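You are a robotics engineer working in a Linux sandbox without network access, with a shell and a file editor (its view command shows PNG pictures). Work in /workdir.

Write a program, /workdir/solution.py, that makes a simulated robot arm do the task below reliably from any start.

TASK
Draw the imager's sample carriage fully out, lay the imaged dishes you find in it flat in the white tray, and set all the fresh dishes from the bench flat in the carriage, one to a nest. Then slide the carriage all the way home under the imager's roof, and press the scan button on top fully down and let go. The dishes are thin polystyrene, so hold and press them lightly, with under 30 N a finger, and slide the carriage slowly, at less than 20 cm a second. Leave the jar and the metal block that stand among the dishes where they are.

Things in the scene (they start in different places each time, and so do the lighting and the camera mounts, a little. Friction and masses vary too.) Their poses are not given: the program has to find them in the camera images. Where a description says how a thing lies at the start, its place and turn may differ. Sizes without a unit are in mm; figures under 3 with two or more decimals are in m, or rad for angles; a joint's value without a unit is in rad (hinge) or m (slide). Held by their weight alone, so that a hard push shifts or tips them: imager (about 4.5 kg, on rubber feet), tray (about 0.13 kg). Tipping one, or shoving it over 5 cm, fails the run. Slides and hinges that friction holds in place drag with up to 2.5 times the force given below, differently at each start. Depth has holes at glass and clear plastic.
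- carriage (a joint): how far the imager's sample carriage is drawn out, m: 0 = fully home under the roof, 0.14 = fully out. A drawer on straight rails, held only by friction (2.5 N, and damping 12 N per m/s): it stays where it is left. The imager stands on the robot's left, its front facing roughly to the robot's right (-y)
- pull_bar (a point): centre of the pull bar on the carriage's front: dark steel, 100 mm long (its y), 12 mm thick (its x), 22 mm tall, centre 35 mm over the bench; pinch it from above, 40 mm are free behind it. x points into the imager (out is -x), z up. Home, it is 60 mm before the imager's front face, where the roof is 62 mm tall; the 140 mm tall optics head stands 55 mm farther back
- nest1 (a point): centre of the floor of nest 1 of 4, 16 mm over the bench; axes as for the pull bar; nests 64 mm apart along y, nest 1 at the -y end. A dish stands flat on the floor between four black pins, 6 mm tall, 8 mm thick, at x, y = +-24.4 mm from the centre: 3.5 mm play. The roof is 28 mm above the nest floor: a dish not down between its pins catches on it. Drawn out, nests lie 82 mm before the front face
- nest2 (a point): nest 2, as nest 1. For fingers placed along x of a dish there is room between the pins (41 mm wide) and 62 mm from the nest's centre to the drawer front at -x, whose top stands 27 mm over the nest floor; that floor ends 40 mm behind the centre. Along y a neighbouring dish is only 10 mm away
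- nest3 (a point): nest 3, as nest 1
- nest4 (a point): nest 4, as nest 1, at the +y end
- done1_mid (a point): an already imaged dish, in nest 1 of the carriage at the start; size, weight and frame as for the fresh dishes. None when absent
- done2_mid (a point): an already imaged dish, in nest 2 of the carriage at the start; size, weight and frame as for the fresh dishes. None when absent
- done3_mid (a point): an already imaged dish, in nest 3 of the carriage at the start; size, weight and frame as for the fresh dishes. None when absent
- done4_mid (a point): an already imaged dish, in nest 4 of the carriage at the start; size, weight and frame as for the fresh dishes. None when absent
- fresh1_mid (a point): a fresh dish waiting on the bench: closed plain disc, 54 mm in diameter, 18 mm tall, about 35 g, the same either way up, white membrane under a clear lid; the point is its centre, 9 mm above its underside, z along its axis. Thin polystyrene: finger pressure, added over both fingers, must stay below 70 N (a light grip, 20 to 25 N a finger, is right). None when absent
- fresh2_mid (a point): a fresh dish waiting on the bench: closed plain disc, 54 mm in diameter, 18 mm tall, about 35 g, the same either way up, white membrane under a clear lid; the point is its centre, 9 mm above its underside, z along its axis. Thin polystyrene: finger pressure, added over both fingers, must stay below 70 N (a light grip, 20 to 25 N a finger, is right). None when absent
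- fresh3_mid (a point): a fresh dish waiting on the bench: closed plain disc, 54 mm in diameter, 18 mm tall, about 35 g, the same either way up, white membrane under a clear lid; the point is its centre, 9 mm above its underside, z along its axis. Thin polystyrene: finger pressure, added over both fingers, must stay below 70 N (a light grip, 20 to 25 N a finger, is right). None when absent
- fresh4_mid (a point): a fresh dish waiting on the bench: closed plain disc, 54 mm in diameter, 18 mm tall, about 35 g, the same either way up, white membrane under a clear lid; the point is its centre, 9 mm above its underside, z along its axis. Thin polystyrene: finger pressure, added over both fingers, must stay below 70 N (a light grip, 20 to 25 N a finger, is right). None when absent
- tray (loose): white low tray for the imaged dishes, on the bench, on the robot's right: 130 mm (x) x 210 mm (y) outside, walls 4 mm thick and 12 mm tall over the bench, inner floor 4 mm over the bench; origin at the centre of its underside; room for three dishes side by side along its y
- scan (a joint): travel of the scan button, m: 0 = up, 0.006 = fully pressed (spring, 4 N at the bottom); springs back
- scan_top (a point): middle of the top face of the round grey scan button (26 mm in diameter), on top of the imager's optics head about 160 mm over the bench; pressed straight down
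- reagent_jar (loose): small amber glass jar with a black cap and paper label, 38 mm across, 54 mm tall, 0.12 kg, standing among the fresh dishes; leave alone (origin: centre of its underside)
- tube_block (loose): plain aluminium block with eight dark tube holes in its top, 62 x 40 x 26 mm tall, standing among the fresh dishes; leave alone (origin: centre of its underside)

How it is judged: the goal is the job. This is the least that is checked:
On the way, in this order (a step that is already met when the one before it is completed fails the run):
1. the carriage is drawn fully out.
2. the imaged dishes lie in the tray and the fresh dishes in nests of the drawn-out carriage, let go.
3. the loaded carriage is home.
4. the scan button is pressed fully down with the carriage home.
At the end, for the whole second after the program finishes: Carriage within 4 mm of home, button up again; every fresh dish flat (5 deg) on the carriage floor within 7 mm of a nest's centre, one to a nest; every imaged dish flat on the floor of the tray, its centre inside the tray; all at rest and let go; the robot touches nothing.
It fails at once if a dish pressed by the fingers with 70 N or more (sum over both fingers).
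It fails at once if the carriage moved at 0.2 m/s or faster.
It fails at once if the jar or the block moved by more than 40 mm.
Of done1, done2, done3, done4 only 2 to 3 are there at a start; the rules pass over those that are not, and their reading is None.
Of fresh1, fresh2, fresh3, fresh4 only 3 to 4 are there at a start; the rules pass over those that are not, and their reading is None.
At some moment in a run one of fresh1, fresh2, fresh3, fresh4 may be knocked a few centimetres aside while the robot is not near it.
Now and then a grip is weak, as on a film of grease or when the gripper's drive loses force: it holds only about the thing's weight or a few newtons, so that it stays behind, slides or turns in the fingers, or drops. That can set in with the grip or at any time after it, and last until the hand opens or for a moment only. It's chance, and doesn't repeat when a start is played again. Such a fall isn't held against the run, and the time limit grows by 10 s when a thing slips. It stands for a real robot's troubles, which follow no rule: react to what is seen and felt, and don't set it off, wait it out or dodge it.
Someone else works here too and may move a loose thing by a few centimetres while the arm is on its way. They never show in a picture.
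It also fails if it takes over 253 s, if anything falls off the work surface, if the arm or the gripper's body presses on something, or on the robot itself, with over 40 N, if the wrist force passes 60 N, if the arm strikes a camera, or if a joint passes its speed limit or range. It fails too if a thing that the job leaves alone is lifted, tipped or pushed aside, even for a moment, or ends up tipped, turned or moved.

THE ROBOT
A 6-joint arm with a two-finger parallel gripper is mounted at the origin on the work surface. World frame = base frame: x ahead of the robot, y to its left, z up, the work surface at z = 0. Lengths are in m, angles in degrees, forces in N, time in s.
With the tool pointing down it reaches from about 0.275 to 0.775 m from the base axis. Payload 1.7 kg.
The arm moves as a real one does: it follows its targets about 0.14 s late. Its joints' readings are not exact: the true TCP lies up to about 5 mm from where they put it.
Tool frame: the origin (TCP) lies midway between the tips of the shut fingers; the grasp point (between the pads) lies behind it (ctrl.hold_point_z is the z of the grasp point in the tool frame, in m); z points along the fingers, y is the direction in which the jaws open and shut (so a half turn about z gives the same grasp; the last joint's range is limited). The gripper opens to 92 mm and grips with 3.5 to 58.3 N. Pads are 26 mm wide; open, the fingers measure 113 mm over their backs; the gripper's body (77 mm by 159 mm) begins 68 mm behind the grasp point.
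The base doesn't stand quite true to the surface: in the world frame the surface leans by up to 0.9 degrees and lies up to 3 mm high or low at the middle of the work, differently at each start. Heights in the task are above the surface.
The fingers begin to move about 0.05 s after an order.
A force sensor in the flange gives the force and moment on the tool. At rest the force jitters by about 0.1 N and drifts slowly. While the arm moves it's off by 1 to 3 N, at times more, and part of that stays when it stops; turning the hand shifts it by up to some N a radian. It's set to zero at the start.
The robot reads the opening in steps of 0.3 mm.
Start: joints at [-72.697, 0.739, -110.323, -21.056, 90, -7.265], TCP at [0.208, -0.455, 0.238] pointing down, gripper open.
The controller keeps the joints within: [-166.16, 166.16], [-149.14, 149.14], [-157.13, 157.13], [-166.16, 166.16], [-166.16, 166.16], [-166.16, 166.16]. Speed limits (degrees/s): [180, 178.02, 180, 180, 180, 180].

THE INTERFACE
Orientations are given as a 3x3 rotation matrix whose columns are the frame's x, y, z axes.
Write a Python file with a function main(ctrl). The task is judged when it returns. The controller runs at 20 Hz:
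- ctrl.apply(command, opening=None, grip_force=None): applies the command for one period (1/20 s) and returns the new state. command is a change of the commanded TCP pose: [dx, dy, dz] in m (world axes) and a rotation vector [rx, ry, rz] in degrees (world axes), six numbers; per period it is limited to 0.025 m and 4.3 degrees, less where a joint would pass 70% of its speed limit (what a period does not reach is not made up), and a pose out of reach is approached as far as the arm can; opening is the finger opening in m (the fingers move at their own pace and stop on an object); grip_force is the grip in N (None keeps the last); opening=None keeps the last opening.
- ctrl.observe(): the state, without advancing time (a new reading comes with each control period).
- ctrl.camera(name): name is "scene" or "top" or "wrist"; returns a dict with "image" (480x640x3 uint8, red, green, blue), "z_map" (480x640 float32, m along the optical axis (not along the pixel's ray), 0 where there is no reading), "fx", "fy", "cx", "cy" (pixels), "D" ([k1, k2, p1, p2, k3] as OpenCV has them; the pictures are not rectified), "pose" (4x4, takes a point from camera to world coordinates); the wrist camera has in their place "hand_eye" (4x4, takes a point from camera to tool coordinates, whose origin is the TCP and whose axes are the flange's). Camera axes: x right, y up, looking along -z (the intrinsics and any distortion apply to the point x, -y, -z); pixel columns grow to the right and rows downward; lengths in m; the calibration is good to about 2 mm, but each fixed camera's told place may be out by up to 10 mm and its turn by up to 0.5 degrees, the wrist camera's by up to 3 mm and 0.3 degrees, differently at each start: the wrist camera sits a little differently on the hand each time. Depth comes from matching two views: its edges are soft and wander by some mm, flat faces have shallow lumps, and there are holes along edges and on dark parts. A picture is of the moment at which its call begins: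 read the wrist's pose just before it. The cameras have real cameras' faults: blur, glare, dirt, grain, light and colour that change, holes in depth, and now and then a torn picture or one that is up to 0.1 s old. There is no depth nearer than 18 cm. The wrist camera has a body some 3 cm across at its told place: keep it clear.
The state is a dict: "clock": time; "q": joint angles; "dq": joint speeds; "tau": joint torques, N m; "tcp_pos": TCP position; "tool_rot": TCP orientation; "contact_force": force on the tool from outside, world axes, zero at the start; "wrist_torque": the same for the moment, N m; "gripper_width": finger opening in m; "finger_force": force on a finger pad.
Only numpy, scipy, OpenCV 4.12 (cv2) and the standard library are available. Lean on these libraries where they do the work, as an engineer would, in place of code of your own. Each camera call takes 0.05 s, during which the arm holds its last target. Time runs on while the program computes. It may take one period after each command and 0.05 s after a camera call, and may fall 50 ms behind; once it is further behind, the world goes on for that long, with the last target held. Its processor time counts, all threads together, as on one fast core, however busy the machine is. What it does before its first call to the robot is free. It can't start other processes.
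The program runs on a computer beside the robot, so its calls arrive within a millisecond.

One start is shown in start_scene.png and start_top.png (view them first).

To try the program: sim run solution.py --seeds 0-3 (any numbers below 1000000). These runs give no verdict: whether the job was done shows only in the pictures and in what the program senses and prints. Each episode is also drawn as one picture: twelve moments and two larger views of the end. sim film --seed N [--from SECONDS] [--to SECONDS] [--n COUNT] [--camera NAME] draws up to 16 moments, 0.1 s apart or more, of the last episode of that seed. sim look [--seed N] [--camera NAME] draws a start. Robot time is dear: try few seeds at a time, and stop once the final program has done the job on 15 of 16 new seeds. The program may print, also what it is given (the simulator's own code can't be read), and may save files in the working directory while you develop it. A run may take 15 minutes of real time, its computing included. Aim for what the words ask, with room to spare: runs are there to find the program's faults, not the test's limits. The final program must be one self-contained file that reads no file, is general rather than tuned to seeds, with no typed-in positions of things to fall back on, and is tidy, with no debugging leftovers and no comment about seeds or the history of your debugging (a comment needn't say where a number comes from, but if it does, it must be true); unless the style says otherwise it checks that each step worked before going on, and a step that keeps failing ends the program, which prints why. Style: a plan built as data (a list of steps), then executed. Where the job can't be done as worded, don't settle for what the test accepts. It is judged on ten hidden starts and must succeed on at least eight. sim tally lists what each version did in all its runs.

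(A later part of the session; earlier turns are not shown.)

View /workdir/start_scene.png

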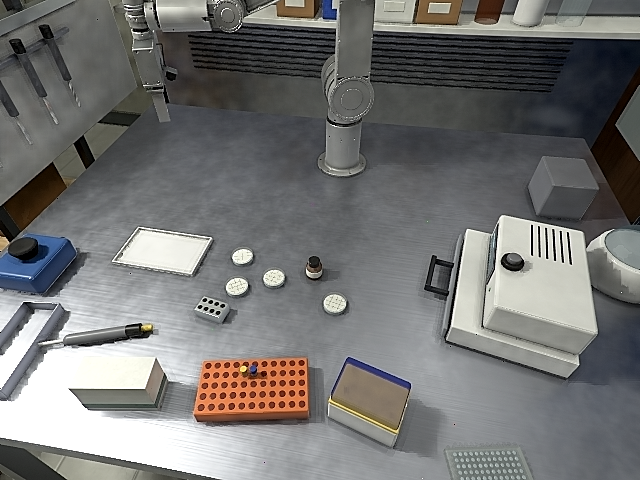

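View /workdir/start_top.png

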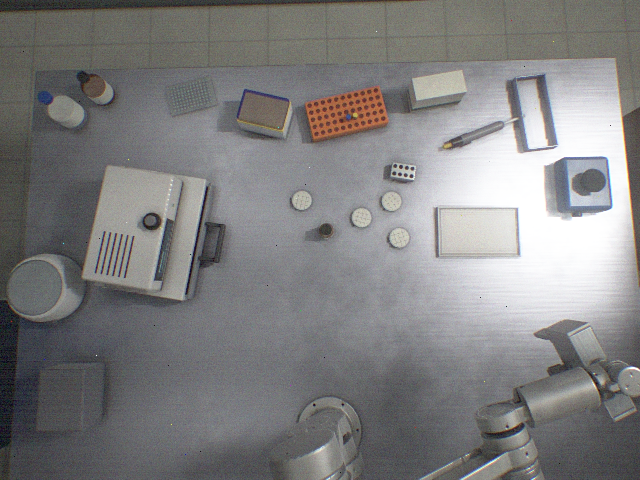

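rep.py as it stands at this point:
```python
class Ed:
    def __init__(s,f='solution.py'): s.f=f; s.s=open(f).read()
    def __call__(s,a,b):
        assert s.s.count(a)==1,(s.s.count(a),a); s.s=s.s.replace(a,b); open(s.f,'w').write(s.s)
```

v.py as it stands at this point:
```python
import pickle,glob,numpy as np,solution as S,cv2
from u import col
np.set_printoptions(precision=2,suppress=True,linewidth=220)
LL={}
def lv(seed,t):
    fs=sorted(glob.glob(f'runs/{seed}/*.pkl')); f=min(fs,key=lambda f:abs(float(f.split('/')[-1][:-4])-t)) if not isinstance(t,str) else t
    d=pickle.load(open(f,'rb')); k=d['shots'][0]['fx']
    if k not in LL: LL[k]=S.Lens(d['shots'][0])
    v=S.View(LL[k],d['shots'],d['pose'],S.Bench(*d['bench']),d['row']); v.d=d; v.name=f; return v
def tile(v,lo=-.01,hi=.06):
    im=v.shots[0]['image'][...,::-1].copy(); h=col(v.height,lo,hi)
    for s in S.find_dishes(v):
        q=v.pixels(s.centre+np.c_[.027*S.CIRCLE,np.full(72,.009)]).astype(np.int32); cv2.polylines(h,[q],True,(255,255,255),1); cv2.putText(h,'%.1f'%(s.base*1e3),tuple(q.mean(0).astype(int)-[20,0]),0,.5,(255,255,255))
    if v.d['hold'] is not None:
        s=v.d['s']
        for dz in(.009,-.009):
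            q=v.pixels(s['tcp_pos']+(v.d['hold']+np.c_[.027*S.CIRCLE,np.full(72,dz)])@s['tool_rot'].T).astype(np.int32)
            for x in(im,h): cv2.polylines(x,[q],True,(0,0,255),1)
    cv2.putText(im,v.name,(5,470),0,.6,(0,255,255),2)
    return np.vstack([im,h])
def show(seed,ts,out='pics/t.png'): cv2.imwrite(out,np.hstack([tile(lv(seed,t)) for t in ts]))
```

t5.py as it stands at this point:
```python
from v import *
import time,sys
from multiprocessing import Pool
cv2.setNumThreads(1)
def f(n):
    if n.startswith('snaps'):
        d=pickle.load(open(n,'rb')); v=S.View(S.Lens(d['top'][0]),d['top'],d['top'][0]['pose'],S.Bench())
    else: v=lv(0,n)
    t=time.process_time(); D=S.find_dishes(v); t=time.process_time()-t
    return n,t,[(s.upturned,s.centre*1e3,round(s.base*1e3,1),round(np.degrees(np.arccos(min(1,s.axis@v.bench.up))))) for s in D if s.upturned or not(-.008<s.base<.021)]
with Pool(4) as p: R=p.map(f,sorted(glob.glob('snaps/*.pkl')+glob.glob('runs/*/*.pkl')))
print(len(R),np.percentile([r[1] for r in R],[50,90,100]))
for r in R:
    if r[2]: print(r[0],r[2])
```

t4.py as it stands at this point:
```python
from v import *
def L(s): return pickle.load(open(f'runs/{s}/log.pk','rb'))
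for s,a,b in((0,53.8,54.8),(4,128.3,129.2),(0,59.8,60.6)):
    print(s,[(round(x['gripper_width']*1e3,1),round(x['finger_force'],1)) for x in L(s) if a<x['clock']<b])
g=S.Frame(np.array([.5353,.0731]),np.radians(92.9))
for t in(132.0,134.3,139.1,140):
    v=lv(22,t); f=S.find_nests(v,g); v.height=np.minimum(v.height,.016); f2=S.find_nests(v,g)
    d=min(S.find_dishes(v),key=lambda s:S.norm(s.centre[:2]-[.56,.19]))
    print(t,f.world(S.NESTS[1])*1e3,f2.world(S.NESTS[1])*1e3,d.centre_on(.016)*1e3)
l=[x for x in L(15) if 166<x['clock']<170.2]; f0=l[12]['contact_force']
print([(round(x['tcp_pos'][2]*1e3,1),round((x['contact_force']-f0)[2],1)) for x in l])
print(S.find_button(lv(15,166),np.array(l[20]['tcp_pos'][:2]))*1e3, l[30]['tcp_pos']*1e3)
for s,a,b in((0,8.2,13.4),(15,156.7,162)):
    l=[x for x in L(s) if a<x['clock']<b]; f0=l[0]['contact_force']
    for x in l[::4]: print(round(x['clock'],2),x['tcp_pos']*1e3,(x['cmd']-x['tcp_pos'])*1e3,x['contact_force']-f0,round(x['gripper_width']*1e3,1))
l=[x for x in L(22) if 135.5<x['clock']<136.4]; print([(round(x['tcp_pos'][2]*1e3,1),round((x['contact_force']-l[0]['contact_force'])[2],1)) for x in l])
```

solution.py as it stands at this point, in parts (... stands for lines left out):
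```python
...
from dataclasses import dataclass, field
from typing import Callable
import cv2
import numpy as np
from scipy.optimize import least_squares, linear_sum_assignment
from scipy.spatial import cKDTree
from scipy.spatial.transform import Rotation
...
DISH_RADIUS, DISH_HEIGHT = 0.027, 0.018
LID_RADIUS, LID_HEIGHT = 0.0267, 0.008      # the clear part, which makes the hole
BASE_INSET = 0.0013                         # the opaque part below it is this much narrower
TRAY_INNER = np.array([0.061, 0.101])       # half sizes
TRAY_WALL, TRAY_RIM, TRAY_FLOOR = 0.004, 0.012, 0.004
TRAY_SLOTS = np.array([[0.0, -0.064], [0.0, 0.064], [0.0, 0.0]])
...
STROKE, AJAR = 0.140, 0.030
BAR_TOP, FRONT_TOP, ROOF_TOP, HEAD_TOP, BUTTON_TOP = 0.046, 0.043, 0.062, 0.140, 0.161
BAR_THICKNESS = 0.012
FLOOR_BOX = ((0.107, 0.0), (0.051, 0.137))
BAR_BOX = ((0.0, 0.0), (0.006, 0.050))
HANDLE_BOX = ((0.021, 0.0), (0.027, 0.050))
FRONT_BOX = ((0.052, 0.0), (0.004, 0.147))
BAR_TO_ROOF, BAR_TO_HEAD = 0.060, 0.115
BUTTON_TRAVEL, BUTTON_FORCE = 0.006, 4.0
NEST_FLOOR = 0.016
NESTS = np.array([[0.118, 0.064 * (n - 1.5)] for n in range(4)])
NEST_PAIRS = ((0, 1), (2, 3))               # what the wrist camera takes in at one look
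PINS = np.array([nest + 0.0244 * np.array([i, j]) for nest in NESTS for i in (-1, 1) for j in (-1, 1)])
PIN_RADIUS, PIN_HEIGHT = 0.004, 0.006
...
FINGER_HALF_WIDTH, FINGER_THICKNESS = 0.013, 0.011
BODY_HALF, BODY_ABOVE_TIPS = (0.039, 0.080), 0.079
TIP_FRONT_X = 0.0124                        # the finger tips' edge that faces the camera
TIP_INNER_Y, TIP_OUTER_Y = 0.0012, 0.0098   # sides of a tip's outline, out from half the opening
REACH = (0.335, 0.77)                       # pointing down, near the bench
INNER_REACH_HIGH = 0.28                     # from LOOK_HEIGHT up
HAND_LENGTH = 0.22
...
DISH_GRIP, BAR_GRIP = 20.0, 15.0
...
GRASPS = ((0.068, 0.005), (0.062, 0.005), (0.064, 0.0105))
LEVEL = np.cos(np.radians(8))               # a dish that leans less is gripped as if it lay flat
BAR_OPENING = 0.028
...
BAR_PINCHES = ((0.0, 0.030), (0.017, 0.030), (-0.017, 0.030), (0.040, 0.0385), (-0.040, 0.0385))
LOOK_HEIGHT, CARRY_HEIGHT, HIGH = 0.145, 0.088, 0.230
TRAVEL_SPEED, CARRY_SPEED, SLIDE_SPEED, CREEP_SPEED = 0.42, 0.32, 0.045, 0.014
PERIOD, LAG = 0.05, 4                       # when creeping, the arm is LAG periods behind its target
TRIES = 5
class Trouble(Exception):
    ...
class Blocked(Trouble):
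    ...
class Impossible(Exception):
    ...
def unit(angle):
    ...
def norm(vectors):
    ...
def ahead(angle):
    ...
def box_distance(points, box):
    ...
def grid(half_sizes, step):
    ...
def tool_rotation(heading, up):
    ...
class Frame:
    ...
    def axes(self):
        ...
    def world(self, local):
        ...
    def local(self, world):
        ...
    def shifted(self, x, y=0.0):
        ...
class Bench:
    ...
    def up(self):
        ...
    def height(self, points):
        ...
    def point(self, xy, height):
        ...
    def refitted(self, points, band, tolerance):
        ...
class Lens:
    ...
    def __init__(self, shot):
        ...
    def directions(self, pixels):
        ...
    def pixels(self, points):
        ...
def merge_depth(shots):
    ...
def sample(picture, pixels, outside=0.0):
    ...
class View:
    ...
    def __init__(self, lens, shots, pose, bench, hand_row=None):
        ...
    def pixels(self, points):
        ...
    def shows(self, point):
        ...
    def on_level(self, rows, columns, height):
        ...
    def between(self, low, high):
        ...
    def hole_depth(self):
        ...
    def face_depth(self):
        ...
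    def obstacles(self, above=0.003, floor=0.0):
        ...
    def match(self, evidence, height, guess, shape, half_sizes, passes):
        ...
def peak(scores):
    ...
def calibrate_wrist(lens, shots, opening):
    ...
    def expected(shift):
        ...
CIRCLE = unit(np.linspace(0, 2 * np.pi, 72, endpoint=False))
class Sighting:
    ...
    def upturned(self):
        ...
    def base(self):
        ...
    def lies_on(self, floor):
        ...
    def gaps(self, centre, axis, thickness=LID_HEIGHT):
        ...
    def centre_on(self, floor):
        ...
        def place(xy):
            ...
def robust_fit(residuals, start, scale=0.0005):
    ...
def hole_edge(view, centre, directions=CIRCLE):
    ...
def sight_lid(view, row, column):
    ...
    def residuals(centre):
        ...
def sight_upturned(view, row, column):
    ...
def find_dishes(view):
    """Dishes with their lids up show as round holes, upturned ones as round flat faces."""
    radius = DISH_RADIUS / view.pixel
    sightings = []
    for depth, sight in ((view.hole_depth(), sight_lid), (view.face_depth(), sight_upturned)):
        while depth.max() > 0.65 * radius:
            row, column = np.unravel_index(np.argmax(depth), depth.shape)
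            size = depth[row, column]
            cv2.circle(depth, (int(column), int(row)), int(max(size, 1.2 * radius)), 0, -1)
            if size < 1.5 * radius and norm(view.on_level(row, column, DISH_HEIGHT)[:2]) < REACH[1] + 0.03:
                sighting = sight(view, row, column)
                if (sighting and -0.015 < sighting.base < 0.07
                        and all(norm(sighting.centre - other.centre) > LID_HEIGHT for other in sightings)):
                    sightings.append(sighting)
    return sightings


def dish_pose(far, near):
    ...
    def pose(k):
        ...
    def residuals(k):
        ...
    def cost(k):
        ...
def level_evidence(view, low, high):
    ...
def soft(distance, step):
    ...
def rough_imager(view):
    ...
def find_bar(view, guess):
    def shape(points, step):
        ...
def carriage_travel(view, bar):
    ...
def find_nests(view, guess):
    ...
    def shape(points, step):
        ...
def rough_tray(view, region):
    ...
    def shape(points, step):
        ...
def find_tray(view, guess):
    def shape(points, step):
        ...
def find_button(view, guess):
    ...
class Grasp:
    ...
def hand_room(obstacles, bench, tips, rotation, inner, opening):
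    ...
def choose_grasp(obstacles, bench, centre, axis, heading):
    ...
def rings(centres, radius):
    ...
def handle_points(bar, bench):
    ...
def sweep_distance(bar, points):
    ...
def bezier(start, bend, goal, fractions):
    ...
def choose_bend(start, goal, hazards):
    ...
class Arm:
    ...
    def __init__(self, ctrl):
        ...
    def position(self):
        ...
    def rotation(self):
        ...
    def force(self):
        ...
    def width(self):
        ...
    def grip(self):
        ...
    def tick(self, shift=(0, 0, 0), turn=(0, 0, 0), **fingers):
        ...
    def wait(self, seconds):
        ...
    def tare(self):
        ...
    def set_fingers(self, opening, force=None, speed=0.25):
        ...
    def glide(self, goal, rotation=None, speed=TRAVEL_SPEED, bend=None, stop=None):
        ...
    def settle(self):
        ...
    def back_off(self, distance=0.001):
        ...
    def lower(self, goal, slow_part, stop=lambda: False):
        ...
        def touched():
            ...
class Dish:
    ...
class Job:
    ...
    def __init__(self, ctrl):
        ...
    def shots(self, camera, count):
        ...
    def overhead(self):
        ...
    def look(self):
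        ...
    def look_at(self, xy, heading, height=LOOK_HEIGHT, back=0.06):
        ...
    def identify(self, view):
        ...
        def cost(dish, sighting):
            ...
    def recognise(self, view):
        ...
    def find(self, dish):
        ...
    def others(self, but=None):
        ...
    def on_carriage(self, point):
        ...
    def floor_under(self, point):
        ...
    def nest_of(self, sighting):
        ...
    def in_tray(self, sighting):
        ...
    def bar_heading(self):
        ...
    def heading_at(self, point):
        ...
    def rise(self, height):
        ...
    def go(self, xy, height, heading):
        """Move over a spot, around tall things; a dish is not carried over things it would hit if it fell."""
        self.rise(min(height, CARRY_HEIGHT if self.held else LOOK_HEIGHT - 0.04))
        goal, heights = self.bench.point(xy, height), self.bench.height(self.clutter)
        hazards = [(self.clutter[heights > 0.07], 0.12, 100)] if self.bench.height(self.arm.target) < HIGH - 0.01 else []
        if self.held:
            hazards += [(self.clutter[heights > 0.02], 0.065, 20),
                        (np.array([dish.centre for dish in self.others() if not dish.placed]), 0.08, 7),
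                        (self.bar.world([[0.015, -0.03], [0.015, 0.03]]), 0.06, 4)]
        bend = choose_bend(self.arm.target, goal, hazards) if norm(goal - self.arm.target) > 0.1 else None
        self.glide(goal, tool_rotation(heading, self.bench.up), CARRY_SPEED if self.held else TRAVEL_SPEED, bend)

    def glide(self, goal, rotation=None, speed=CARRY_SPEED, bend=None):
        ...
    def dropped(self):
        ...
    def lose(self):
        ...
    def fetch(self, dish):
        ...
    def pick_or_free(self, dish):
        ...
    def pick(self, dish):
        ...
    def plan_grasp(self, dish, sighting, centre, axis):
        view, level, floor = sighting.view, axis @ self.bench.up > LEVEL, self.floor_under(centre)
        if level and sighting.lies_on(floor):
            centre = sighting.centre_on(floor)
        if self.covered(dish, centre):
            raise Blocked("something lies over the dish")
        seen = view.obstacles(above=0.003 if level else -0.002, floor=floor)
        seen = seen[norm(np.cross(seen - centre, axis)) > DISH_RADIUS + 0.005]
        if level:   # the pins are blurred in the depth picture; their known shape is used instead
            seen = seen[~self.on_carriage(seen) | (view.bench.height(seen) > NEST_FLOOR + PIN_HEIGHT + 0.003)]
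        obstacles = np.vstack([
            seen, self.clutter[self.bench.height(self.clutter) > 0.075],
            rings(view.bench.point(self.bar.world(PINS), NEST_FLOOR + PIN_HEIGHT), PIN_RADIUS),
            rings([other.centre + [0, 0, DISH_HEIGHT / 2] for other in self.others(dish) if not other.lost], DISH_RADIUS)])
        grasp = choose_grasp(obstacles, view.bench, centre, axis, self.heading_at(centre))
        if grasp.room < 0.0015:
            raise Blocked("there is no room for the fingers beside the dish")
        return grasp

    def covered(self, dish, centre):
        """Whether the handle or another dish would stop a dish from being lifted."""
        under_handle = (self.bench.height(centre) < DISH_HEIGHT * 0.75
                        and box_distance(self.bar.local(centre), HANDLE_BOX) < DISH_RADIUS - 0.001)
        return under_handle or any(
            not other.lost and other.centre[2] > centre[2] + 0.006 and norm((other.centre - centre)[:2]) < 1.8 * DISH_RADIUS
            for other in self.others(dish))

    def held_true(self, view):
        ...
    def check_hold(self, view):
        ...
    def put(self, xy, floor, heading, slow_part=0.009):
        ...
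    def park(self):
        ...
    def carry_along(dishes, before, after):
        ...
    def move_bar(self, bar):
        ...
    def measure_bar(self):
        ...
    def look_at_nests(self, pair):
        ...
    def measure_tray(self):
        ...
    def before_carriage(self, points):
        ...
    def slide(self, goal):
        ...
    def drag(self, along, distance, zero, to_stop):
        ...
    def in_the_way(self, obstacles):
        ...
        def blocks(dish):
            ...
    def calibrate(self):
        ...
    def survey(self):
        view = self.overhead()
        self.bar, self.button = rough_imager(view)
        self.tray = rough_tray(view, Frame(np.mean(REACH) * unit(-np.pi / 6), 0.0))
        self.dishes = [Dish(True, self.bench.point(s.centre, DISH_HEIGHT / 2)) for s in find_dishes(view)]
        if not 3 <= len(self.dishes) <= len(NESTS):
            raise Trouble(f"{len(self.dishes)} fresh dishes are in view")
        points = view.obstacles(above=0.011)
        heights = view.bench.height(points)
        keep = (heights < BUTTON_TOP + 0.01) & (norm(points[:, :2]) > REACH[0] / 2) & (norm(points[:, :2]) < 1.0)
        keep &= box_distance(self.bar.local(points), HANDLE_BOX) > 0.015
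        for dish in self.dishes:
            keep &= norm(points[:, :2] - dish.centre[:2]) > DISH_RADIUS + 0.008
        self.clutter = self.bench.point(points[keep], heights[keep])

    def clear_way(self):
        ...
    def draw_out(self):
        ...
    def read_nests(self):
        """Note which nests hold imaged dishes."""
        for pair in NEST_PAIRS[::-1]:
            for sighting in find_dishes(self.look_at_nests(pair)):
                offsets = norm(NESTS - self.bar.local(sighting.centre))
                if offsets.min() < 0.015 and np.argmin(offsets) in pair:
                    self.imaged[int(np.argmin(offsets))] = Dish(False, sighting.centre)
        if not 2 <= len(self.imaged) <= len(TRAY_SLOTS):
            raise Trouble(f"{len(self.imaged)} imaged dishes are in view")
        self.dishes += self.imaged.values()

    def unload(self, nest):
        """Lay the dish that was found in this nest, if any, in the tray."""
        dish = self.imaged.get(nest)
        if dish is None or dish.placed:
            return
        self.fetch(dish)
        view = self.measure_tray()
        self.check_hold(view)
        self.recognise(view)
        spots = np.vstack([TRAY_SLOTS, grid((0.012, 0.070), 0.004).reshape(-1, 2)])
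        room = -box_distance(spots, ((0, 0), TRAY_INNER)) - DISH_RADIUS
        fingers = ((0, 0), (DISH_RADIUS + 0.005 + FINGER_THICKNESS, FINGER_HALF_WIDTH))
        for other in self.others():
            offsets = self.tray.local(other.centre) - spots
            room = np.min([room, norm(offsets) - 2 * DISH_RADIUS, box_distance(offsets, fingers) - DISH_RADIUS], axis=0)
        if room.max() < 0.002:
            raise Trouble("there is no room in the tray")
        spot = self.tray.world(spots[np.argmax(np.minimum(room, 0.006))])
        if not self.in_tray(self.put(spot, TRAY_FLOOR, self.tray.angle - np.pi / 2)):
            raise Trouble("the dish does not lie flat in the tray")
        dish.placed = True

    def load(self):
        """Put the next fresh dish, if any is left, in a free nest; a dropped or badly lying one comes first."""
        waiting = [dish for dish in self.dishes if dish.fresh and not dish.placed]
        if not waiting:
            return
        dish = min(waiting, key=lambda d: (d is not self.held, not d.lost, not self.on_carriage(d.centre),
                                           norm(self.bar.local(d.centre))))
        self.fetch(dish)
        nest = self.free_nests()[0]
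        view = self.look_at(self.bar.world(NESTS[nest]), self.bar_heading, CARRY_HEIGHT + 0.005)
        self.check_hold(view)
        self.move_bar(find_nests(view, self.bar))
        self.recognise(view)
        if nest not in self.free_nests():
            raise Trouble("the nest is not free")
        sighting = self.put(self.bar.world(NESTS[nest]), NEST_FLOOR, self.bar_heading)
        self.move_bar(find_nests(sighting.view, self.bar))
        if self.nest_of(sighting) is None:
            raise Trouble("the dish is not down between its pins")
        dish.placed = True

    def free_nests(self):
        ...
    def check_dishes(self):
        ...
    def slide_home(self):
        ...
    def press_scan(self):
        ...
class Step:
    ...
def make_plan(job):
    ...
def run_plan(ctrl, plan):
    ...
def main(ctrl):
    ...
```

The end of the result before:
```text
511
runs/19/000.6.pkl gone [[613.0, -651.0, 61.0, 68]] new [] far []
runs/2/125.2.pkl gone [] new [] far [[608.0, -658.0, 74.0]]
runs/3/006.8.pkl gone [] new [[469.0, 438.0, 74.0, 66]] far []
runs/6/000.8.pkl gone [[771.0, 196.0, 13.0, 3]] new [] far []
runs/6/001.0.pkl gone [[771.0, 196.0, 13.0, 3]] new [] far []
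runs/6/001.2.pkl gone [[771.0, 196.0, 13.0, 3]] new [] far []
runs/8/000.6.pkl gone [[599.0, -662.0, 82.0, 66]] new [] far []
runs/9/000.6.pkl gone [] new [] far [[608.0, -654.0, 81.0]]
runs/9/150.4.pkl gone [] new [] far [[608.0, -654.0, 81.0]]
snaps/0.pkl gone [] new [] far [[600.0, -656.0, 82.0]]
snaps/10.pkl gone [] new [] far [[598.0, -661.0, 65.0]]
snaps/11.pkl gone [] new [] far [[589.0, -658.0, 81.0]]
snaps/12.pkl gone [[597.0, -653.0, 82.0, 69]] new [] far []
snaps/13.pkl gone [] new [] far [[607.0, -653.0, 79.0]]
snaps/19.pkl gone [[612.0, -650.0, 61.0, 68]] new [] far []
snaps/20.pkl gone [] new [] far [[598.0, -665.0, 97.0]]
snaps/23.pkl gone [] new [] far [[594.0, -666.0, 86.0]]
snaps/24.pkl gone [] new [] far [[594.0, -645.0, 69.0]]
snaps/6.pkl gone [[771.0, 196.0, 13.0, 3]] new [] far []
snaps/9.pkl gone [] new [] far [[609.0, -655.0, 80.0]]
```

```bash
cd /workdir; sed -i 's/-0.015 < sighting.base < 0.07/-0.015 < sighting.base < BAR_TOP + 0.01/' solution.py; awk 'length>120{print FILENAME": "FNR": "length}' solution.py; wc -l solution.py; sed -n '1,75p;470,900p' solution.py
```

```text
solution.py: 642: 122
solution.py: 747: 123
solution.py: 766: 130
solution.py: 923: 121
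solution.py: 1017: 123
solution.py: 1028: 124
solution.py: 1042: 121
solution.py: 1193: 121
1392 solution.py
"""Reload the imager: swap its imaged dishes for the fresh ones and start a scan.

The overhead camera gives a rough survey; every grasp and set-down is measured
again with the wrist camera just before it is made. The dishes' clear lids give
no depth, so a dish is found as a dish-shaped hole in the depth picture (or as a
round flat face, if a fall has turned it over).

The job is a list of steps (make_plan). A step checks its own result and raises
Trouble if it is not right; run_plan tries it again, and ends the program with
the reason if it keeps failing.

Lengths are in metres and angles in radians. A "height" is above the bench.
"""
from dataclasses import dataclass, field
from typing import Callable

import cv2
import numpy as np
from scipy.optimize import least_squares, linear_sum_assignment
from scipy.spatial import cKDTree
from scipy.spatial.transform import Rotation

cv2.setNumThreads(1)

# Dishes and tray.
DISH_RADIUS, DISH_HEIGHT = 0.027, 0.018
LID_RADIUS, LID_HEIGHT = 0.0267, 0.008      # the clear part, which makes the hole
BASE_INSET = 0.0013                         # the opaque part below it is this much narrower
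TRAY_INNER = np.array([0.061, 0.101])       # half sizes
TRAY_WALL, TRAY_RIM, TRAY_FLOOR = 0.004, 0.012, 0.004
TRAY_SLOTS = np.array([[0.0, -0.064], [0.0, 0.064], [0.0, 0.0]])

# The imager, in the pull bar's frame (x into the imager). Boxes are (centre, half sizes).
STROKE, AJAR = 0.140, 0.030
BAR_TOP, FRONT_TOP, ROOF_TOP, HEAD_TOP, BUTTON_TOP = 0.046, 0.043, 0.062, 0.140, 0.161
BAR_THICKNESS = 0.012
FLOOR_BOX = ((0.107, 0.0), (0.051, 0.137))
BAR_BOX = ((0.0, 0.0), (0.006, 0.050))
HANDLE_BOX = ((0.021, 0.0), (0.027, 0.050))
FRONT_BOX = ((0.052, 0.0), (0.004, 0.147))
BAR_TO_ROOF, BAR_TO_HEAD = 0.060, 0.115
BUTTON_TRAVEL, BUTTON_FORCE = 0.006, 4.0
NEST_FLOOR = 0.016
NESTS = np.array([[0.118, 0.064 * (n - 1.5)] for n in range(4)])
NEST_PAIRS = ((0, 1), (2, 3))               # what the wrist camera takes in at one look
PINS = np.array([nest + 0.0244 * np.array([i, j]) for nest in NESTS for i in (-1, 1) for j in (-1, 1)])
PIN_RADIUS, PIN_HEIGHT = 0.004, 0.006

# The hand, in the tool frame.
FINGER_HALF_WIDTH, FINGER_THICKNESS = 0.013, 0.011
BODY_HALF, BODY_ABOVE_TIPS = (0.039, 0.080), 0.079
TIP_FRONT_X = 0.0124                        # the finger tips' edge that faces the camera
TIP_INNER_Y, TIP_OUTER_Y = 0.0012, 0.0098   # sides of a tip's outline, out from half the opening
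REACH = (0.335, 0.77)                       # pointing down, near the bench
INNER_REACH_HIGH = 0.28                     # from LOOK_HEIGHT up
HAND_LENGTH = 0.22

# How the hand works.
DISH_GRIP, BAR_GRIP = 20.0, 15.0
# Grasps on a dish, best first, as (opening, height of the tips above its underside).
GRASPS = ((0.068, 0.005), (0.062, 0.005), (0.064, 0.0105))
LEVEL = np.cos(np.radians(8))               # a dish that leans less is gripped as if it lay flat
BAR_OPENING = 0.028
# Where the bar may be pinched, as (y, height of the tips): above dishes and the block, and at the ends above its posts.
BAR_PINCHES = ((0.0, 0.030), (0.017, 0.030), (-0.017, 0.030), (0.040, 0.0385), (-0.040, 0.0385))
LOOK_HEIGHT, CARRY_HEIGHT, HIGH = 0.145, 0.088, 0.230
TRAVEL_SPEED, CARRY_SPEED, SLIDE_SPEED, CREEP_SPEED = 0.42, 0.32, 0.045, 0.014
PERIOD, LAG = 0.05, 4                       # when creeping, the arm is LAG periods behind its target
TRIES = 5


class Trouble(Exception):
    """A step did not work out, but may if it is tried again."""


        return np.log1p((residuals(k) / 0.0005) ** 2).sum()

    level = np.concatenate([near.centre, np.zeros(2), (far.centre - near.centre)[:2]])
    if cost(level) < 0.3 * (len(far.edge) + len(near.edge)):
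        return pose(level)
    leans = 0.35 * DISH_RADIUS * CIRCLE[::18]
    fits = [robust_fit(residuals, level + np.concatenate([np.zeros(3), lean, np.zeros(2)])) for lean in leans]
    best = min(fits, key=cost)
    return pose(best if norm(best[3:5]) > 0.15 * DISH_RADIUS and cost(best) < 0.7 * cost(level) else level)


# ---------------------------------------------------------------- finding the imager and the tray

def level_evidence(view, low, high):
    """1 where something is seen in a band of heights, below 0 where the view passes under it."""
    return ((view.height > low) & (view.height < high)) - 0.4 * (view.height <= low)


def soft(distance, step):
    """1 inside a shape, fading to 0 across its edge."""
    return 1 / (1 + np.exp(np.clip(distance / (0.7 * step), -30, 30)))


def rough_imager(view):
    """The pull bar's frame and the button's place, from the optics head in the overhead view."""
    level = (np.abs(view.height - HEAD_TOP) < 0.008) & (view.points[..., 1] > 0)
    count, labels, stats, _ = cv2.connectedComponentsWithStats(level.astype(np.uint8))
    if count < 2:
        raise Trouble("the imager is not in view")
    head = labels == 1 + np.argmax(stats[1:, cv2.CC_STAT_AREA])
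    head = cv2.morphologyEx(cv2.medianBlur(head.astype(np.uint8), 5), cv2.MORPH_OPEN, np.ones((5, 5), np.uint8))
    corners = cv2.boxPoints(cv2.minAreaRect(view.on_level(*np.nonzero(head), HEAD_TOP)[:, :2].astype(np.float32)))
    depthwise, widthwise = sorted([corners[1] - corners[0], corners[2] - corners[1]], key=norm)
    middle = Frame(corners.mean(axis=0).astype(float), np.arctan2(depthwise[1], depthwise[0]) % np.pi)
    button = view.between(BUTTON_TOP - 0.008, BUTTON_TOP + 0.008)
    button = button[box_distance(middle.local(button), ((0, 0), (norm(depthwise) / 2, norm(widthwise) / 2))) < 0]
    if len(button) < 20:
        raise Trouble("the scan button is not in view")
    return middle.shifted(-norm(depthwise) / 2 - BAR_TO_HEAD), np.median(button[:, :2], axis=0)


def find_bar(view, guess):
    def shape(points, step):
        return 2 * soft(box_distance(points, BAR_BOX), step) + soft(box_distance(points, FRONT_BOX), step)

    bar, score = view.match(level_evidence(view, FRONT_TOP - 0.004, BAR_TOP + 0.004), (BAR_TOP + FRONT_TOP) / 2,
                            guess, shape, (0.064, 0.152), [(0.003, 0.036, 4, 2), (0.001, 0.004, 1.5, 0.5)])
    if score < 0.25:
        raise Trouble("the pull bar is not in view")
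    return bar


def carriage_travel(view, bar):
    """How far the carriage is drawn out, from the gap between the bar and the roof's edge."""
    roof = bar.local(view.between(ROOF_TOP - 0.003, ROOF_TOP + 0.003))
    roof = roof[(np.abs(roof[:, 1]) < 0.10) & (roof[:, 0] > BAR_TO_ROOF - 0.01), 0]
    if len(roof) < 300:
        raise Trouble("the imager's roof is not in view")
    return np.percentile(roof, 2) - BAR_TO_ROOF - 0.001


def find_nests(view, guess):
    """The drawn-out carriage's frame, from its pins: dark spots that stand up from the floor."""
    grey = cv2.cvtColor(np.median([shot["image"] for shot in view.shots[:3]], axis=0).astype(np.uint8),
                        cv2.COLOR_RGB2GRAY)
    size = int(0.016 / view.pixel)
    around = cv2.morphologyEx(grey, cv2.MORPH_CLOSE, np.ones((size, size), np.uint8))
    dark = np.clip(2 * (1 - grey / np.maximum(around, 1)) - 0.3, 0, 1)
    raised = np.clip(np.nan_to_num(view.height - NEST_FLOOR) / PIN_HEIGHT, 0, 1)
    evidence = np.where(view.height > NEST_FLOOR + 2 * PIN_HEIGHT, 0, dark + raised) / 2
    evidence[view.last_row:] *= 1 - view.hole[view.last_row:]
    middle = PINS.mean(axis=0)

    def shape(points, step):
        return soft(cKDTree(PINS - middle).query(points)[0] - PIN_RADIUS, step)

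    frame, score = view.match(evidence, NEST_FLOOR + 0.7 * PIN_HEIGHT, guess.shifted(*middle), shape, (0.032, 0.128),
                              [(0.001, 0.007, 1.5, 0.5)])
    if score < 0.06:
        raise Trouble("the nests' pins are not in view")
    return frame.shifted(*-middle)


def rough_tray(view, region):
    """The tray's frame in the overhead view, where it shows as a low slab."""
    def shape(points, step):
        outside = box_distance(points, ((0, 0), TRAY_INNER + TRAY_WALL))
        slab, margin = soft(outside, step), soft(np.abs(outside - 0.014) - 0.009, step)
        return slab / slab.sum() - margin / margin.sum()

    height = np.nan_to_num(view.height, nan=TRAY_FLOOR / 2)
    high = cv2.dilate((height > TRAY_RIM + 0.002).astype(np.uint8), np.ones((7, 7), np.uint8))
    slab = cv2.blur(np.where(high, 0, np.clip(height / TRAY_FLOOR, -1, 2.5)), (3, 3))
    tray, score = view.match(slab, TRAY_FLOOR, region, shape, TRAY_INNER + 0.03,
                             [(0.008, 0.3, 90, 10), (0.004, 0.012, 8, 2)])
    if score < 0.45:
        raise Trouble("the tray is not in view")
    return Frame(tray.origin, ahead(tray.angle))


def find_tray(view, guess):
    def shape(points, step):
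        return soft(np.abs(box_distance(points, ((0, 0), TRAY_INNER + TRAY_WALL / 2))) - TRAY_WALL / 2, step)

    tray, score = view.match(level_evidence(view, TRAY_RIM - 0.005, TRAY_RIM + 0.003), TRAY_RIM - 0.001, guess, shape,
                             TRAY_INNER + 0.012, [(0.004, 0.072, 24, 3), (0.0015, 0.006, 2, 1)])
    if score < 0.15:
        raise Trouble("the tray's rim is not in view")
    return tray


def find_button(view, guess):
    top = view.between(BUTTON_TOP - 0.004, BUTTON_TOP + 0.006)
    top = top[norm(top[:, :2] - guess) < 0.045]
    if len(top) < 200:
        raise Trouble("the scan button is not in view")
    middle = np.percentile(top[:, :2], [3, 97], axis=0).mean(axis=0)
    return np.append(middle, np.median(top[norm(top[:, :2] - middle) < 0.010, 2]))


# ---------------------------------------------------------------- choosing grasps and routes

@dataclass
class Grasp:
    heading: float
    opening: float
    rise: float         # finger tips above the dish's underside
    room: float         # least gap between the hand and anything else


def hand_room(obstacles, bench, tips, rotation, inner, opening):
    """Least gap between the obstacles and a hand that comes down to `tips` and shuts from `opening` to `inner`."""
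    local = (obstacles - tips) @ rotation
    across, above = np.abs(local[:, :2]), -local[:, 2]
    outer = opening / 2 + FINGER_THICKNESS
    finger = ((0, (inner / 2 + outer) / 2), (FINGER_HALF_WIDTH, (outer - inner / 2) / 2))
    # The fingers thicken upward, and the jar's unseen glass is wider than its cap.
    gaps = box_distance(across, finger) - 0.006 * (bench.height(obstacles) > BAR_TOP + 0.003)
    gaps = np.where(above > BODY_ABOVE_TIPS - 0.008, box_distance(across, ((0, 0), BODY_HALF)), gaps)
    return gaps[above > -0.002].min(initial=0.1)


def choose_grasp(obstacles, bench, centre, axis, heading):
    """The roomiest grasp on a dish, preferring a deep, wide one near `heading`."""
    apart = norm(obstacles[:, :2] - centre[:2])
    obstacles = obstacles[(apart < 0.07) | ((apart < 0.11) & (obstacles[:, 2] > centre[2] + 0.05))]
    headings = ahead(heading + np.radians(np.arange(0, 180, 7.5)))
    grasps = []
    for opening, rise in GRASPS:
        tips = centre + axis * (rise - DISH_HEIGHT / 2)
        rooms = np.array([hand_room(obstacles, bench, tips, tool_rotation(h, axis), 2 * DISH_RADIUS + 0.004, opening)
                          for h in headings])
        best = np.argmax(np.minimum(rooms, 0.014) - 0.003 * np.abs(headings - heading))
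        grasps.append(Grasp(headings[best], opening, rise, rooms[best]))
        if rooms[best] > 0.003:
            break
    return max(grasps, key=lambda grasp: grasp.room)


def rings(centres, radius):
    """Points on level circles around 3-D centres."""
    return (np.reshape(centres, (-1, 1, 3)) + radius * np.pad(CIRCLE[::2], ((0, 0), (0, 1)))).reshape(-1, 3)


def handle_points(bar, bench):
    """Points on the carriage's handle and front, for a given place of the bar."""
    boxes = [np.add(centre, grid(half, 0.004).reshape(-1, 2)) for centre, half in (HANDLE_BOX, FRONT_BOX)]
    return bench.point(bar.world(np.vstack(boxes)), BAR_TOP)


def sweep_distance(bar, points):
    """Distance of points from the ground that the carriage covers on its way out from `bar`."""
    swept = [((x - STROKE / 2, y), (half_x + STROKE / 2, half_y)) for (x, y), (half_x, half_y) in (HANDLE_BOX, FRONT_BOX)]
    return np.minimum(*(box_distance(bar.local(points), box) for box in swept))


def bezier(start, bend, goal, fractions):
    f = np.asarray(fractions)[:, None]
    return (1 - f) ** 2 * start + 2 * f * (1 - f) * bend + f ** 2 * goal


def choose_bend(start, goal, hazards):
    """Control point of a short, curved route that keeps clear of the hazards: (points, berth, weight) each."""
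    side = np.array([start[1] - goal[1], goal[0] - start[0], 0.0])
    bends = (start + goal) / 2 + np.linspace(-0.9, 0.9, 19)[:, None] * side
    routes = np.array([bezier(start, bend, goal, np.linspace(0, 1, 30))[:, :2] for bend in bends])
    strides, spots = norm(np.diff(routes, axis=1)), routes[:, 1:]
    toll = 1 + 100 * ((norm(spots) < REACH[0] + 0.01) | (norm(spots) > REACH[1]))
    for points, berth, weight in hazards:
        if len(points):
            toll = toll + weight * np.maximum(1 - cKDTree(points[:, :2]).query(spots)[0] / berth, 0)
    return bends[np.argmin((strides * toll).sum(axis=1))]


# ---------------------------------------------------------------- moving the arm

class Arm:
    """Smooth and guarded moves, on top of the controller's per-period changes of pose."""

    def __init__(self, ctrl):
        self.ctrl = ctrl
        self.target, self.target_rotation = self.position, self.rotation

    @property
    def position(self):
        return np.array(self.ctrl.observe()["tcp_pos"])

    @property
    def rotation(self):
        return np.array(self.ctrl.observe()["tool_rot"])

    @property
    def force(self):
        return np.array(self.ctrl.observe()["contact_force"])

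    @property
    def width(self):
        return self.ctrl.observe()["gripper_width"]

    @property
    def grip(self):
        return self.ctrl.observe()["finger_force"]

    def tick(self, shift=(0, 0, 0), turn=(0, 0, 0), **fingers):
        self.ctrl.apply(np.concatenate([shift, np.degrees(turn)]), **fingers)
        self.target = self.target + shift
        self.target_rotation = Rotation.from_rotvec(turn).as_matrix() @ self.target_rotation

    def wait(self, seconds):
        for _ in range(round(seconds / PERIOD)):
            self.tick()

    def tare(self):
        """The force read at rest; its zero wanders as the arm moves and the hand turns."""
        readings = []
        for _ in range(3):
            self.tick()
            readings.append(self.force)
        return np.mean(readings, axis=0)

    def set_fingers(self, opening, force=None, speed=0.25):
        start = self.width
        for width in np.linspace(start, opening, int(abs(opening - start) / (speed * PERIOD)) + 2)[1:]:
            self.tick(opening=width, grip_force=force)
        self.wait(0.15)

    def glide(self, goal, rotation=None, speed=TRAVEL_SPEED, bend=None, stop=None):
        """Move smoothly to a pose; False if `stop()` cut the move short."""
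        start = self.target
        bend = (start + goal) / 2 if bend is None else bend
        turn = np.zeros(3)
        if rotation is not None:
            # Turn about the vertical the way that keeps the last joint within its range.
            headings = [np.arctan2(r[1, 0], r[0, 0]) for r in (self.target_rotation, rotation)]
            turn = np.array([0, 0, headings[1] - headings[0]])
            rest = rotation @ (Rotation.from_rotvec(turn).as_matrix() @ self.target_rotation).T
            turn = turn + Rotation.from_matrix(rest).as_rotvec()
        length = norm(np.diff(bezier(start, bend, goal, np.linspace(0, 1, 10)), axis=0)).sum()
        duration = max(1.57 * length / speed, 1.57 * norm(turn) / np.radians(78), np.sqrt(3.5 * length), PERIOD)
        fractions = 0.5 - 0.5 * np.cos(np.linspace(0, np.pi, int(np.ceil(duration / PERIOD)) + 1))
        for shift, part in zip(np.diff(bezier(start, bend, goal, fractions), axis=0), np.diff(fractions)):
            self.tick(shift, turn * part)
            if stop and stop():
                return False
        if rotation is not None:
            self.tick(turn=np.clip(Rotation.from_matrix(rotation @ self.target_rotation.T).as_rotvec(), -0.04, 0.04))
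        return True

    def settle(self):
        """Wait until the arm is at rest, and make up for any motion the controller cut off."""
        for _ in range(2):
            self.wait(0.2)
            for _ in range(20):
                if np.abs(self.ctrl.observe()["dq"]).max() < 0.7:
                    break
                self.tick()
            goal, rotation = self.target, self.target_rotation
            if norm(goal - self.position) < 0.004 and Rotation.from_matrix(rotation @ self.rotation.T).magnitude() < 0.015:
                return
            self.target, self.target_rotation = self.position, self.rotation
            self.glide(goal, rotation)

    def back_off(self, distance=0.001):
        """Take the load off the fingers after a touch."""
        back = self.position - distance * self.rotation[:, 2]
        self.tick(np.clip(back - self.target, -0.02, 0.02))
        self.wait(0.15)

    def lower(self, goal, slow_part, stop=lambda: False):
        """Come down on `goal`, creeping the last part; False if a touch or `stop()` ended it early."""
        zero, up = self.tare(), -self.rotation[:, 2]

        def touched():
            return (self.force - zero) @ up > 4.5 or stop()

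        free = self.glide(goal + slow_part * up, speed=0.09, stop=touched)
        heights = np.concatenate([np.full(LAG + 1, slow_part), np.arange(slow_part, 0, -CREEP_SPEED * PERIOD), np.zeros(LAG + 2)])
        for due, last, new in zip(heights, heights[LAG - 1:], heights[LAG:]):
            if not free:
                break
            error = goal + due * up - self.position
            self.tick((new - last) * up + np.clip(0.12 * error, -0.0003, 0.0003))
            free = not touched()
        if not free:
            self.back_off()
        return free


# ---------------------------------------------------------------- the job

@dataclass(eq=False)
class Dish:
    fresh: bool
    centre: np.ndarray
    lost: bool = False      # dropped, or not found where it was
    upturned: bool = False
    placed: bool = False    # seen lying where it belongs


class Job:
    """What is known of the scene, and the steps that act on it."""

    def __init__(self, ctrl):
        self.ctrl, self.arm = ctrl, Arm(ctrl)
        self.aside = self.arm.position      # out of the overhead camera's way
        self.lenses = {name: Lens(ctrl.camera(name)) for name in ("top", "wrist")}
        self.hand_eye = self.hand_row = None
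        self.bench = Bench()
        self.bar = self.tray = self.button = None
        self.travel = 0.0       # how far the carriage is drawn out
        self.clutter = None     # points on all that stands on the bench, dishes aside
        self.dishes = []
        self.imaged = {}        # nest -> the dish found in it
        self.held = None
        self.hold = None        # the held dish's centre in the tool frame

    # -- seeing

    def shots(self, camera, count):
        return [self.ctrl.camera(camera) for _ in range(count)]

    def overhead(self):
        shots = self.shots("top", 3)
        return View(self.lenses["top"], shots, np.array(shots[0]["pose"]), Bench())

    def look(self):
        self.arm.settle()
        shots = self.shots("wrist", 1)
        tool = np.eye(4)
        tool[:3, :3], tool[:3, 3] = self.arm.rotation, self.arm.position
        shots += self.shots("wrist", 2)
        view = View(self.lenses["wrist"], shots, tool @ self.hand_eye, self.bench, self.hand_row)
        self.bench = view.bench
        return view

    def look_at(self, xy, heading, height=LOOK_HEIGHT, back=0.06):
        """Look from a little behind a spot, so that the fingers do not hide it."""
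        standpoint = np.asarray(xy)[:2] - back * unit(heading)
        if norm(standpoint) < REACH[0] - 0.01:
            height = max(height, LOOK_HEIGHT)
        standpoint *= np.clip(norm(standpoint), INNER_REACH_HIGH, REACH[1]) / norm(standpoint)
        self.go(standpoint, height, heading)
        return self.look()

    def identify(self, view):
        """Match the dishes in view to the known ones, as {dish: sighting}.

        Imaged and fresh dishes look alike, so they are told apart by where they were last seen.
        """
        def cost(dish, sighting):
            apart = norm((sighting.centre - dish.centre)[:2])
            if dish.lost:
                return 0.04 + 0.3 * min(apart, 0.1) + 0.03 * apart
            if apart < (0.08 if view.shows(dish.centre) and not dish.placed else 0.03):
                return apart
            return min(0.1 + apart, 0.2)

        seen, known = find_dishes(view), self.others()
        costs = np.array([[cost(dish, sighting) for sighting in seen] for dish in known]).reshape(len(known), len(seen))
        return {known[i]: seen[j] for i, j in zip(*linear_sum_assignment(costs)) if costs[i, j] < 0.2}

    def recognise(self, view):
        """Identify the dishes in a wrist view and note where they are now."""
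        found = self.identify(view)
        for dish, sighting in found.items():
            dish.placed &= bool(norm((sighting.centre - dish.centre)[:2]) < 0.008)
            dish.centre, dish.upturned, dish.lost = sighting.centre, sighting.upturned, False
        return found

    def find(self, dish):
        """Sight a dish: where it was last, or else wherever the overhead camera shows it."""
        for overhead_tried in (False, True):
            view = self.look_at(dish.centre, self.heading_at(dish.centre))
            sighting = self.recognise(view).get(dish)
            if sighting is None:
                dish.lost = True
                sighting = self.recognise(view).get(dish)
            if sighting or overhead_tried:
                break
            self.go(self.aside, HIGH, 0.0)
            self.arm.settle()
            rough = self.identify(self.overhead()).get(dish)
            if rough is None:
                break
            dish.centre = rough.centre
        if sighting is None:
            raise Blocked("the dish is not to be seen")
        return sighting

    def others(self, but=None):
        """The known dishes that are not in the hand."""
        return [dish for dish in self.dishes if dish is not self.held and dish is not but]

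    def on_carriage(self, point):
        return box_distance(self.bar.local(point), FLOOR_BOX) < 0.004

    def floor_under(self, point):
        if self.on_carriage(point):
            return NEST_FLOOR
        return TRAY_FLOOR if box_distance(self.tray.local(point), ((0, 0), TRAY_INNER)) < 0 else 0.0

    def nest_of(self, sighting):
        """The nest that a dish lies flat in, or None."""
        centre = self.bar.local(sighting.centre_on(NEST_FLOOR))
        offsets = norm(NESTS - centre)
        off_pins = sighting.upturned or norm(PINS - centre).min() > PIN_RADIUS + DISH_RADIUS + 0.0003
        seated = offsets.min() < 0.005 and off_pins and sighting.lies_on(NEST_FLOOR)
        return int(np.argmin(offsets)) if seated else None

    def in_tray(self, sighting):
        inside = -box_distance(self.tray.local(sighting.centre_on(TRAY_FLOOR)), ((0, 0), TRAY_INNER))
```

```bash
cd /workdir; python3 - <<'E'
from rep import Ed
rep=Ed()
rep('''    swept = [((x - STROKE / 2, y), (half_x + STROKE / 2, half_y)) for (x, y), (half_x, half_y) in (HANDLE_BOX, FRONT_BOX)]
''','''    stretch = np.array([STROKE / 2, 0])
    swept = [(centre - stretch, half + stretch) for centre, half in (HANDLE_BOX, FRONT_BOX)]
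''')
rep('''            if norm(goal - self.position) < 0.004 and Rotation.from_matrix(rotation @ self.rotation.T).magnitude() < 0.015:
''','''            turn_left = Rotation.from_matrix(rotation @ self.rotation.T).magnitude()
            if norm(goal - self.position) < 0.004 and turn_left < 0.015:
''')
rep('''        heights = np.concatenate([np.full(LAG + 1, slow_part), np.arange(slow_part, 0, -CREEP_SPEED * PERIOD), np.zeros(LAG + 2)])
''','''        ramp = np.arange(slow_part, 0, -CREEP_SPEED * PERIOD)
        heights = np.concatenate([np.full(LAG + 1, slow_part), ramp, np.zeros(LAG + 2)])
''')
rep('''        hazards = [(self.clutter[heights > 0.07], 0.12, 100)] if self.bench.height(self.arm.target) < HIGH - 0.01 else []
''','''        hazards = []
        if self.bench.height(self.arm.target) < HIGH - 0.01:
            hazards += [(self.clutter[heights > 0.07], 0.12, 100)]
''')
rep('''        obstacles = np.vstack([
            seen, self.clutter[self.bench.height(self.clutter) > 0.075],
            rings(view.bench.point(self.bar.world(PINS), NEST_FLOOR + PIN_HEIGHT), PIN_RADIUS),
            rings([other.centre + [0, 0, DISH_HEIGHT / 2] for other in self.others(dish) if not other.lost], DISH_RADIUS)])
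''','''        tall = self.clutter[self.bench.height(self.clutter) > 0.075]
        pins = view.bench.point(self.bar.world(PINS), NEST_FLOOR + PIN_HEIGHT)
        lids = [other.centre + [0, 0, DISH_HEIGHT / 2] for other in self.others(dish) if not other.lost]
        obstacles = np.vstack([seen, tall, rings(pins, PIN_RADIUS), rings(lids, DISH_RADIUS)])
''')
rep('''        return under_handle or any(
            not other.lost and other.centre[2] > centre[2] + 0.006 and norm((other.centre - centre)[:2]) < 1.8 * DISH_RADIUS
            for other in self.others(dish))
''','''        offsets = [other.centre - centre for other in self.others(dish) if not other.lost]
        return under_handle or any(offset[2] > 0.006 and norm(offset[:2]) < 1.8 * DISH_RADIUS for offset in offsets)
''')
rep('''            room = np.min([room, norm(offsets) - 2 * DISH_RADIUS, box_distance(offsets, fingers) - DISH_RADIUS], axis=0)
''','''            gap = np.minimum(norm(offsets) - DISH_RADIUS, box_distance(offsets, fingers)) - DISH_RADIUS
            room = np.minimum(room, gap)
''')
rep('''def rough_tray(''','''def floor_shows(view, nest):
    """The share of a nest's floor that is seen bare."""
    spots = nest + 0.023 * np.sqrt(np.linspace(0, 1, 8))[:, None, None] * CIRCLE
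    bare = np.abs(view.height - NEST_FLOOR) < 0.003
    return sample(bare, view.pixels(view.bench.point(spots, NEST_FLOOR + DISH_HEIGHT / 2))).mean()


def rough_tray(''')
rep('''            for sighting in find_dishes(self.look_at_nests(pair)):
                offsets = norm(NESTS - self.bar.local(sighting.centre))
                if offsets.min() < 0.015 and np.argmin(offsets) in pair:
                    self.imaged[int(np.argmin(offsets))] = Dish(False, sighting.centre)
''','''            view = self.look_at_nests(pair)
            for nest in pair:
                spot = self.bar.world(NESTS[nest])
                if floor_shows(view, spot) < 0.15:
                    self.imaged[nest] = Dish(False, self.bench.point(spot, NEST_FLOOR + DISH_HEIGHT / 2))
''')
rep('''        """Note which nests hold imaged dishes."""
''','''        """Note which nests hold imaged dishes."""
        self.imaged = {}
''')
rep("if nest not in self.free_nests():","if nest not in self.free_nests() or floor_shows(view, self.bar.world(NESTS[nest])) < 0.3:")
rep('''        self.tray = rough_tray(view, Frame(np.mean(REACH) * unit(-np.pi / 6), 0.0))
''','''        right_side = Frame(np.mean(REACH) * unit(-np.pi / 6), 0.0)      # the middle of the area searched
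        self.tray = rough_tray(view, right_side)
''')
rep('''"""The tray's frame in the overhead view, where it shows as a low slab."""''','''"""The tray's frame, anywhere within 0.3 m of `region`, in the overhead view, where it shows as a low slab."""''')
rep("view.shots[:3]","view.shots")
E
awk 'length>120{print FNR": "$0}' solution.py; grep -o "def [a-z_]*" solution.py | sort | uniq -d; grep -c "^$" solution.py; python3 -m pyflakes solution.py 2>/dev/null
cat > t7.py <<'E'
from v import *
import re
fs=[];ps=[]
m=S.View.match
def mm(s,*a):
    r=m(s,*a); ps.append((a[4][0],r[1])); return r
S.View.match=mm
for seed,bar,ang,ts in((6,(447.9,164.9),86.5,(24.4,25.7,84,94.7,186.8,188)),(21,(411.7,150.2),80,(24.3,25.6,65.8,103.1,172.8,174.1))):
    for t in ts:
        v=lv(seed,t); b=S.find_nests(v,S.Frame(np.array(bar)/1e3,np.radians(ang))); print(seed,t,[round(float(S.floor_shows(v,b.world(n))),2) for n in S.NESTS],round(ps[-1][1],2))
ps.clear()
for f in sorted(glob.glob('snaps/*.pkl')):
    d=pickle.load(open(f,'rb')); v=S.View(S.Lens(d['top'][0]),d['top'],d['top'][0]['pose'],S.Bench()); S.rough_tray(v,S.Frame(np.mean(S.REACH)*S.unit(-np.pi/6),0.))
print(np.sort([p[1] for p in ps]))
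for s in(6,21,9,8): 
    l=pickle.load(open(f'runs/{s}/log.pk','rb')); print(max(x['finger_force'] for x in l),np.abs([x['q'] for x in l]).max(0))
E
python3 t7.py
```

```text
1053:         return abs(shift) < (0.0024 if self.held.upturned else 0.0016) and abs(self.arm.width - 2 * DISH_RADIUS) < 0.0025
1204:         return [dish for dish in self.others() if not dish.placed and not self.on_carriage(dish.centre) and blocks(dish)]
def __init__
def cost
def glide
def pixels
def residuals
def shape
232
6 24.4 [0.0, 0.0, 0.0, 0.0] 0.36
6 25.7 [1.0, 0.0, 0.0, 0.0] 0.37
6 84 [1.0, 0.23, 0.21, 0.1] 0.27
6 94.7 [1.0, 0.14, 0.35, 0.06] 0.27
6 186.8 [0.0, 0.0, 0.0, 0.0] 0.51
6 188 [0.0, 0.0, 0.0, 0.0] 0.36
21 24.3 [0.0, 0.0, 1.0, 0.0] 0.39
21 25.6 [1.0, 0.0, 0.2, 0.0] 0.37
21 65.8 [1.0, 0.23, 0.24, 0.01] 0.31
21 103.1 [0.0, 1.0, 0.2, 0.28] 0.36
21 172.8 [0.0, 0.0, 0.0, 1.0] 0.57
21 174.1 [0.0, 0.0, 0.0, 1.0] 0.39
[0.81 0.92 0.92 0.93 0.94 0.96 0.97 0.97 0.99 0.99 0.99 1.   1.01 1.01 1.02 1.02 1.03 1.03 1.05 1.05 1.05 1.05 1.07 1.08 1.1  1.18]
20.0895082578063 [ 72.7   60.02 155.16  78.66  91.52 102.25]
20.02230316400528 [ 72.7   54.3  155.25  85.64  91.42  83.51]
20.00312503427267 [ 72.7   54.1  148.55  68.41  90.34  63.83]
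20.007839687168598 [ 72.7   48.27 149.67  77.2   90.9   74.67]
```

```bash
cd /workdir; python3 - <<'E'
from rep import Ed
rep=Ed()
rep('''        return abs(shift) < (0.0024 if self.held.upturned else 0.0016) and abs(self.arm.width - 2 * DISH_RADIUS) < 0.0025
''','''        tolerance = 0.0024 if self.held.upturned else 0.0016
        return abs(shift) < tolerance and abs(self.arm.width - 2 * DISH_RADIUS) < 0.0025
''')
rep('''        return [dish for dish in self.others() if not dish.placed and not self.on_carriage(dish.centre) and blocks(dish)]
''','''        on_bench = [dish for dish in self.others() if not dish.placed and not self.on_carriage(dish.centre)]
        return [dish for dish in on_bench if blocks(dish)]
''')
E
rm -rf runs/*; for r in 100-103 104-107; do sim run solution.py --seeds $r | tee -a final.txt | grep -v ' done: '; done
```

```text
seed 100: ran (145.27 s, 1.32 s of it while the program computed)
  peaks (forces smoothed over 0.04 s; joint_speed as a share of its limit): {'wrist_N': 15.71, 'joint_speed': 0.46}; upsets: ['fresh4 knocked at 7.3 s']
  printed:
    The job is done.
seed 101: ran (131.96 s, 0.91 s of it while the program computed)
  peaks (forces smoothed over 0.04 s; joint_speed as a share of its limit): {'wrist_N': 16.81, 'joint_speed': 0.55}; upsets: ['fresh1 knocked at 27.4 s']
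  printed:
    The job is done.
seed 102: ran (147.24 s, 1.49 s of it while the program computed)
  peaks (forces smoothed over 0.04 s; joint_speed as a share of its limit): {'wrist_N': 13.75, 'joint_speed': 0.46}; upsets: ['fresh3 knocked at 9.7 s', 'fresh1 was moved 26 mm at 46.7 s']
  printed:
    The job is done.
seed 103: ran (133.55 s, 1.2 s of it while the program computed)
  peaks (forces smoothed over 0.04 s; joint_speed as a share of its limit): {'wrist_N': 17.46, 'joint_speed': 0.46}; upsets: ['fresh3 knocked at 21.0 s', 'fresh1 was moved 18 mm at 26.3 s']
  printed:
    The job is done.
seed 100 drawn, picture: /workdir/pics/film_52_100.png
seed 101 drawn, picture: /workdir/pics/film_52_101.png
seed 102 drawn, picture: /workdir/pics/film_52_102.png
seed 103 drawn, picture: /workdir/pics/film_52_103.png
4 run
seed 104: ran (115.55 s, 0.8 s of it while the program computed)
  peaks (forces smoothed over 0.04 s; joint_speed as a share of its limit): {'wrist_N': 15.03, 'joint_speed': 0.46}; upsets: ['fresh2 knocked at 26.2 s']
  printed:
    The job is done.
seed 105: ran (149.12 s, 1.62 s of it while the program computed)
  peaks (forces smoothed over 0.04 s; joint_speed as a share of its limit): {'wrist_N': 15.24, 'joint_speed': 0.45}; upsets: ['fresh1 was moved 29 mm at 11.9 s', 'fresh2 knocked at 32.5 s']
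  printed:
      56.5 s  try 1 to empty nest 3 into the tray failed: the grip on the dish is not firm
    The job is done.
seed 106: ran (135.6 s, 1.15 s of it while the program computed)
  peaks (forces smoothed over 0.04 s; joint_speed as a share of its limit): {'wrist_N': 16.05, 'joint_speed': 0.46}; upsets: ['fresh2 knocked at 40.6 s']
  printed:
    The job is done.
seed 107: ran (137.28 s, 1.28 s of it while the program computed)
  peaks (forces smoothed over 0.04 s; joint_speed as a share of its limit): {'wrist_N': 13.46, 'joint_speed': 0.45}; upsets: ['fresh2 knocked at 46.2 s']
  printed:
      41.4 s  try 1 to empty nest 3 into the tray failed: the grip on the dish is not firm
    The job is done.
seed 104 drawn, picture: /workdir/pics/film_56_104.png
seed 105 drawn, picture: /workdir/pics/film_56_105.png
seed 106 drawn, picture: /workdir/pics/film_56_106.png
seed 107 drawn, picture: /workdir/pics/film_56_107.png
4 run
```

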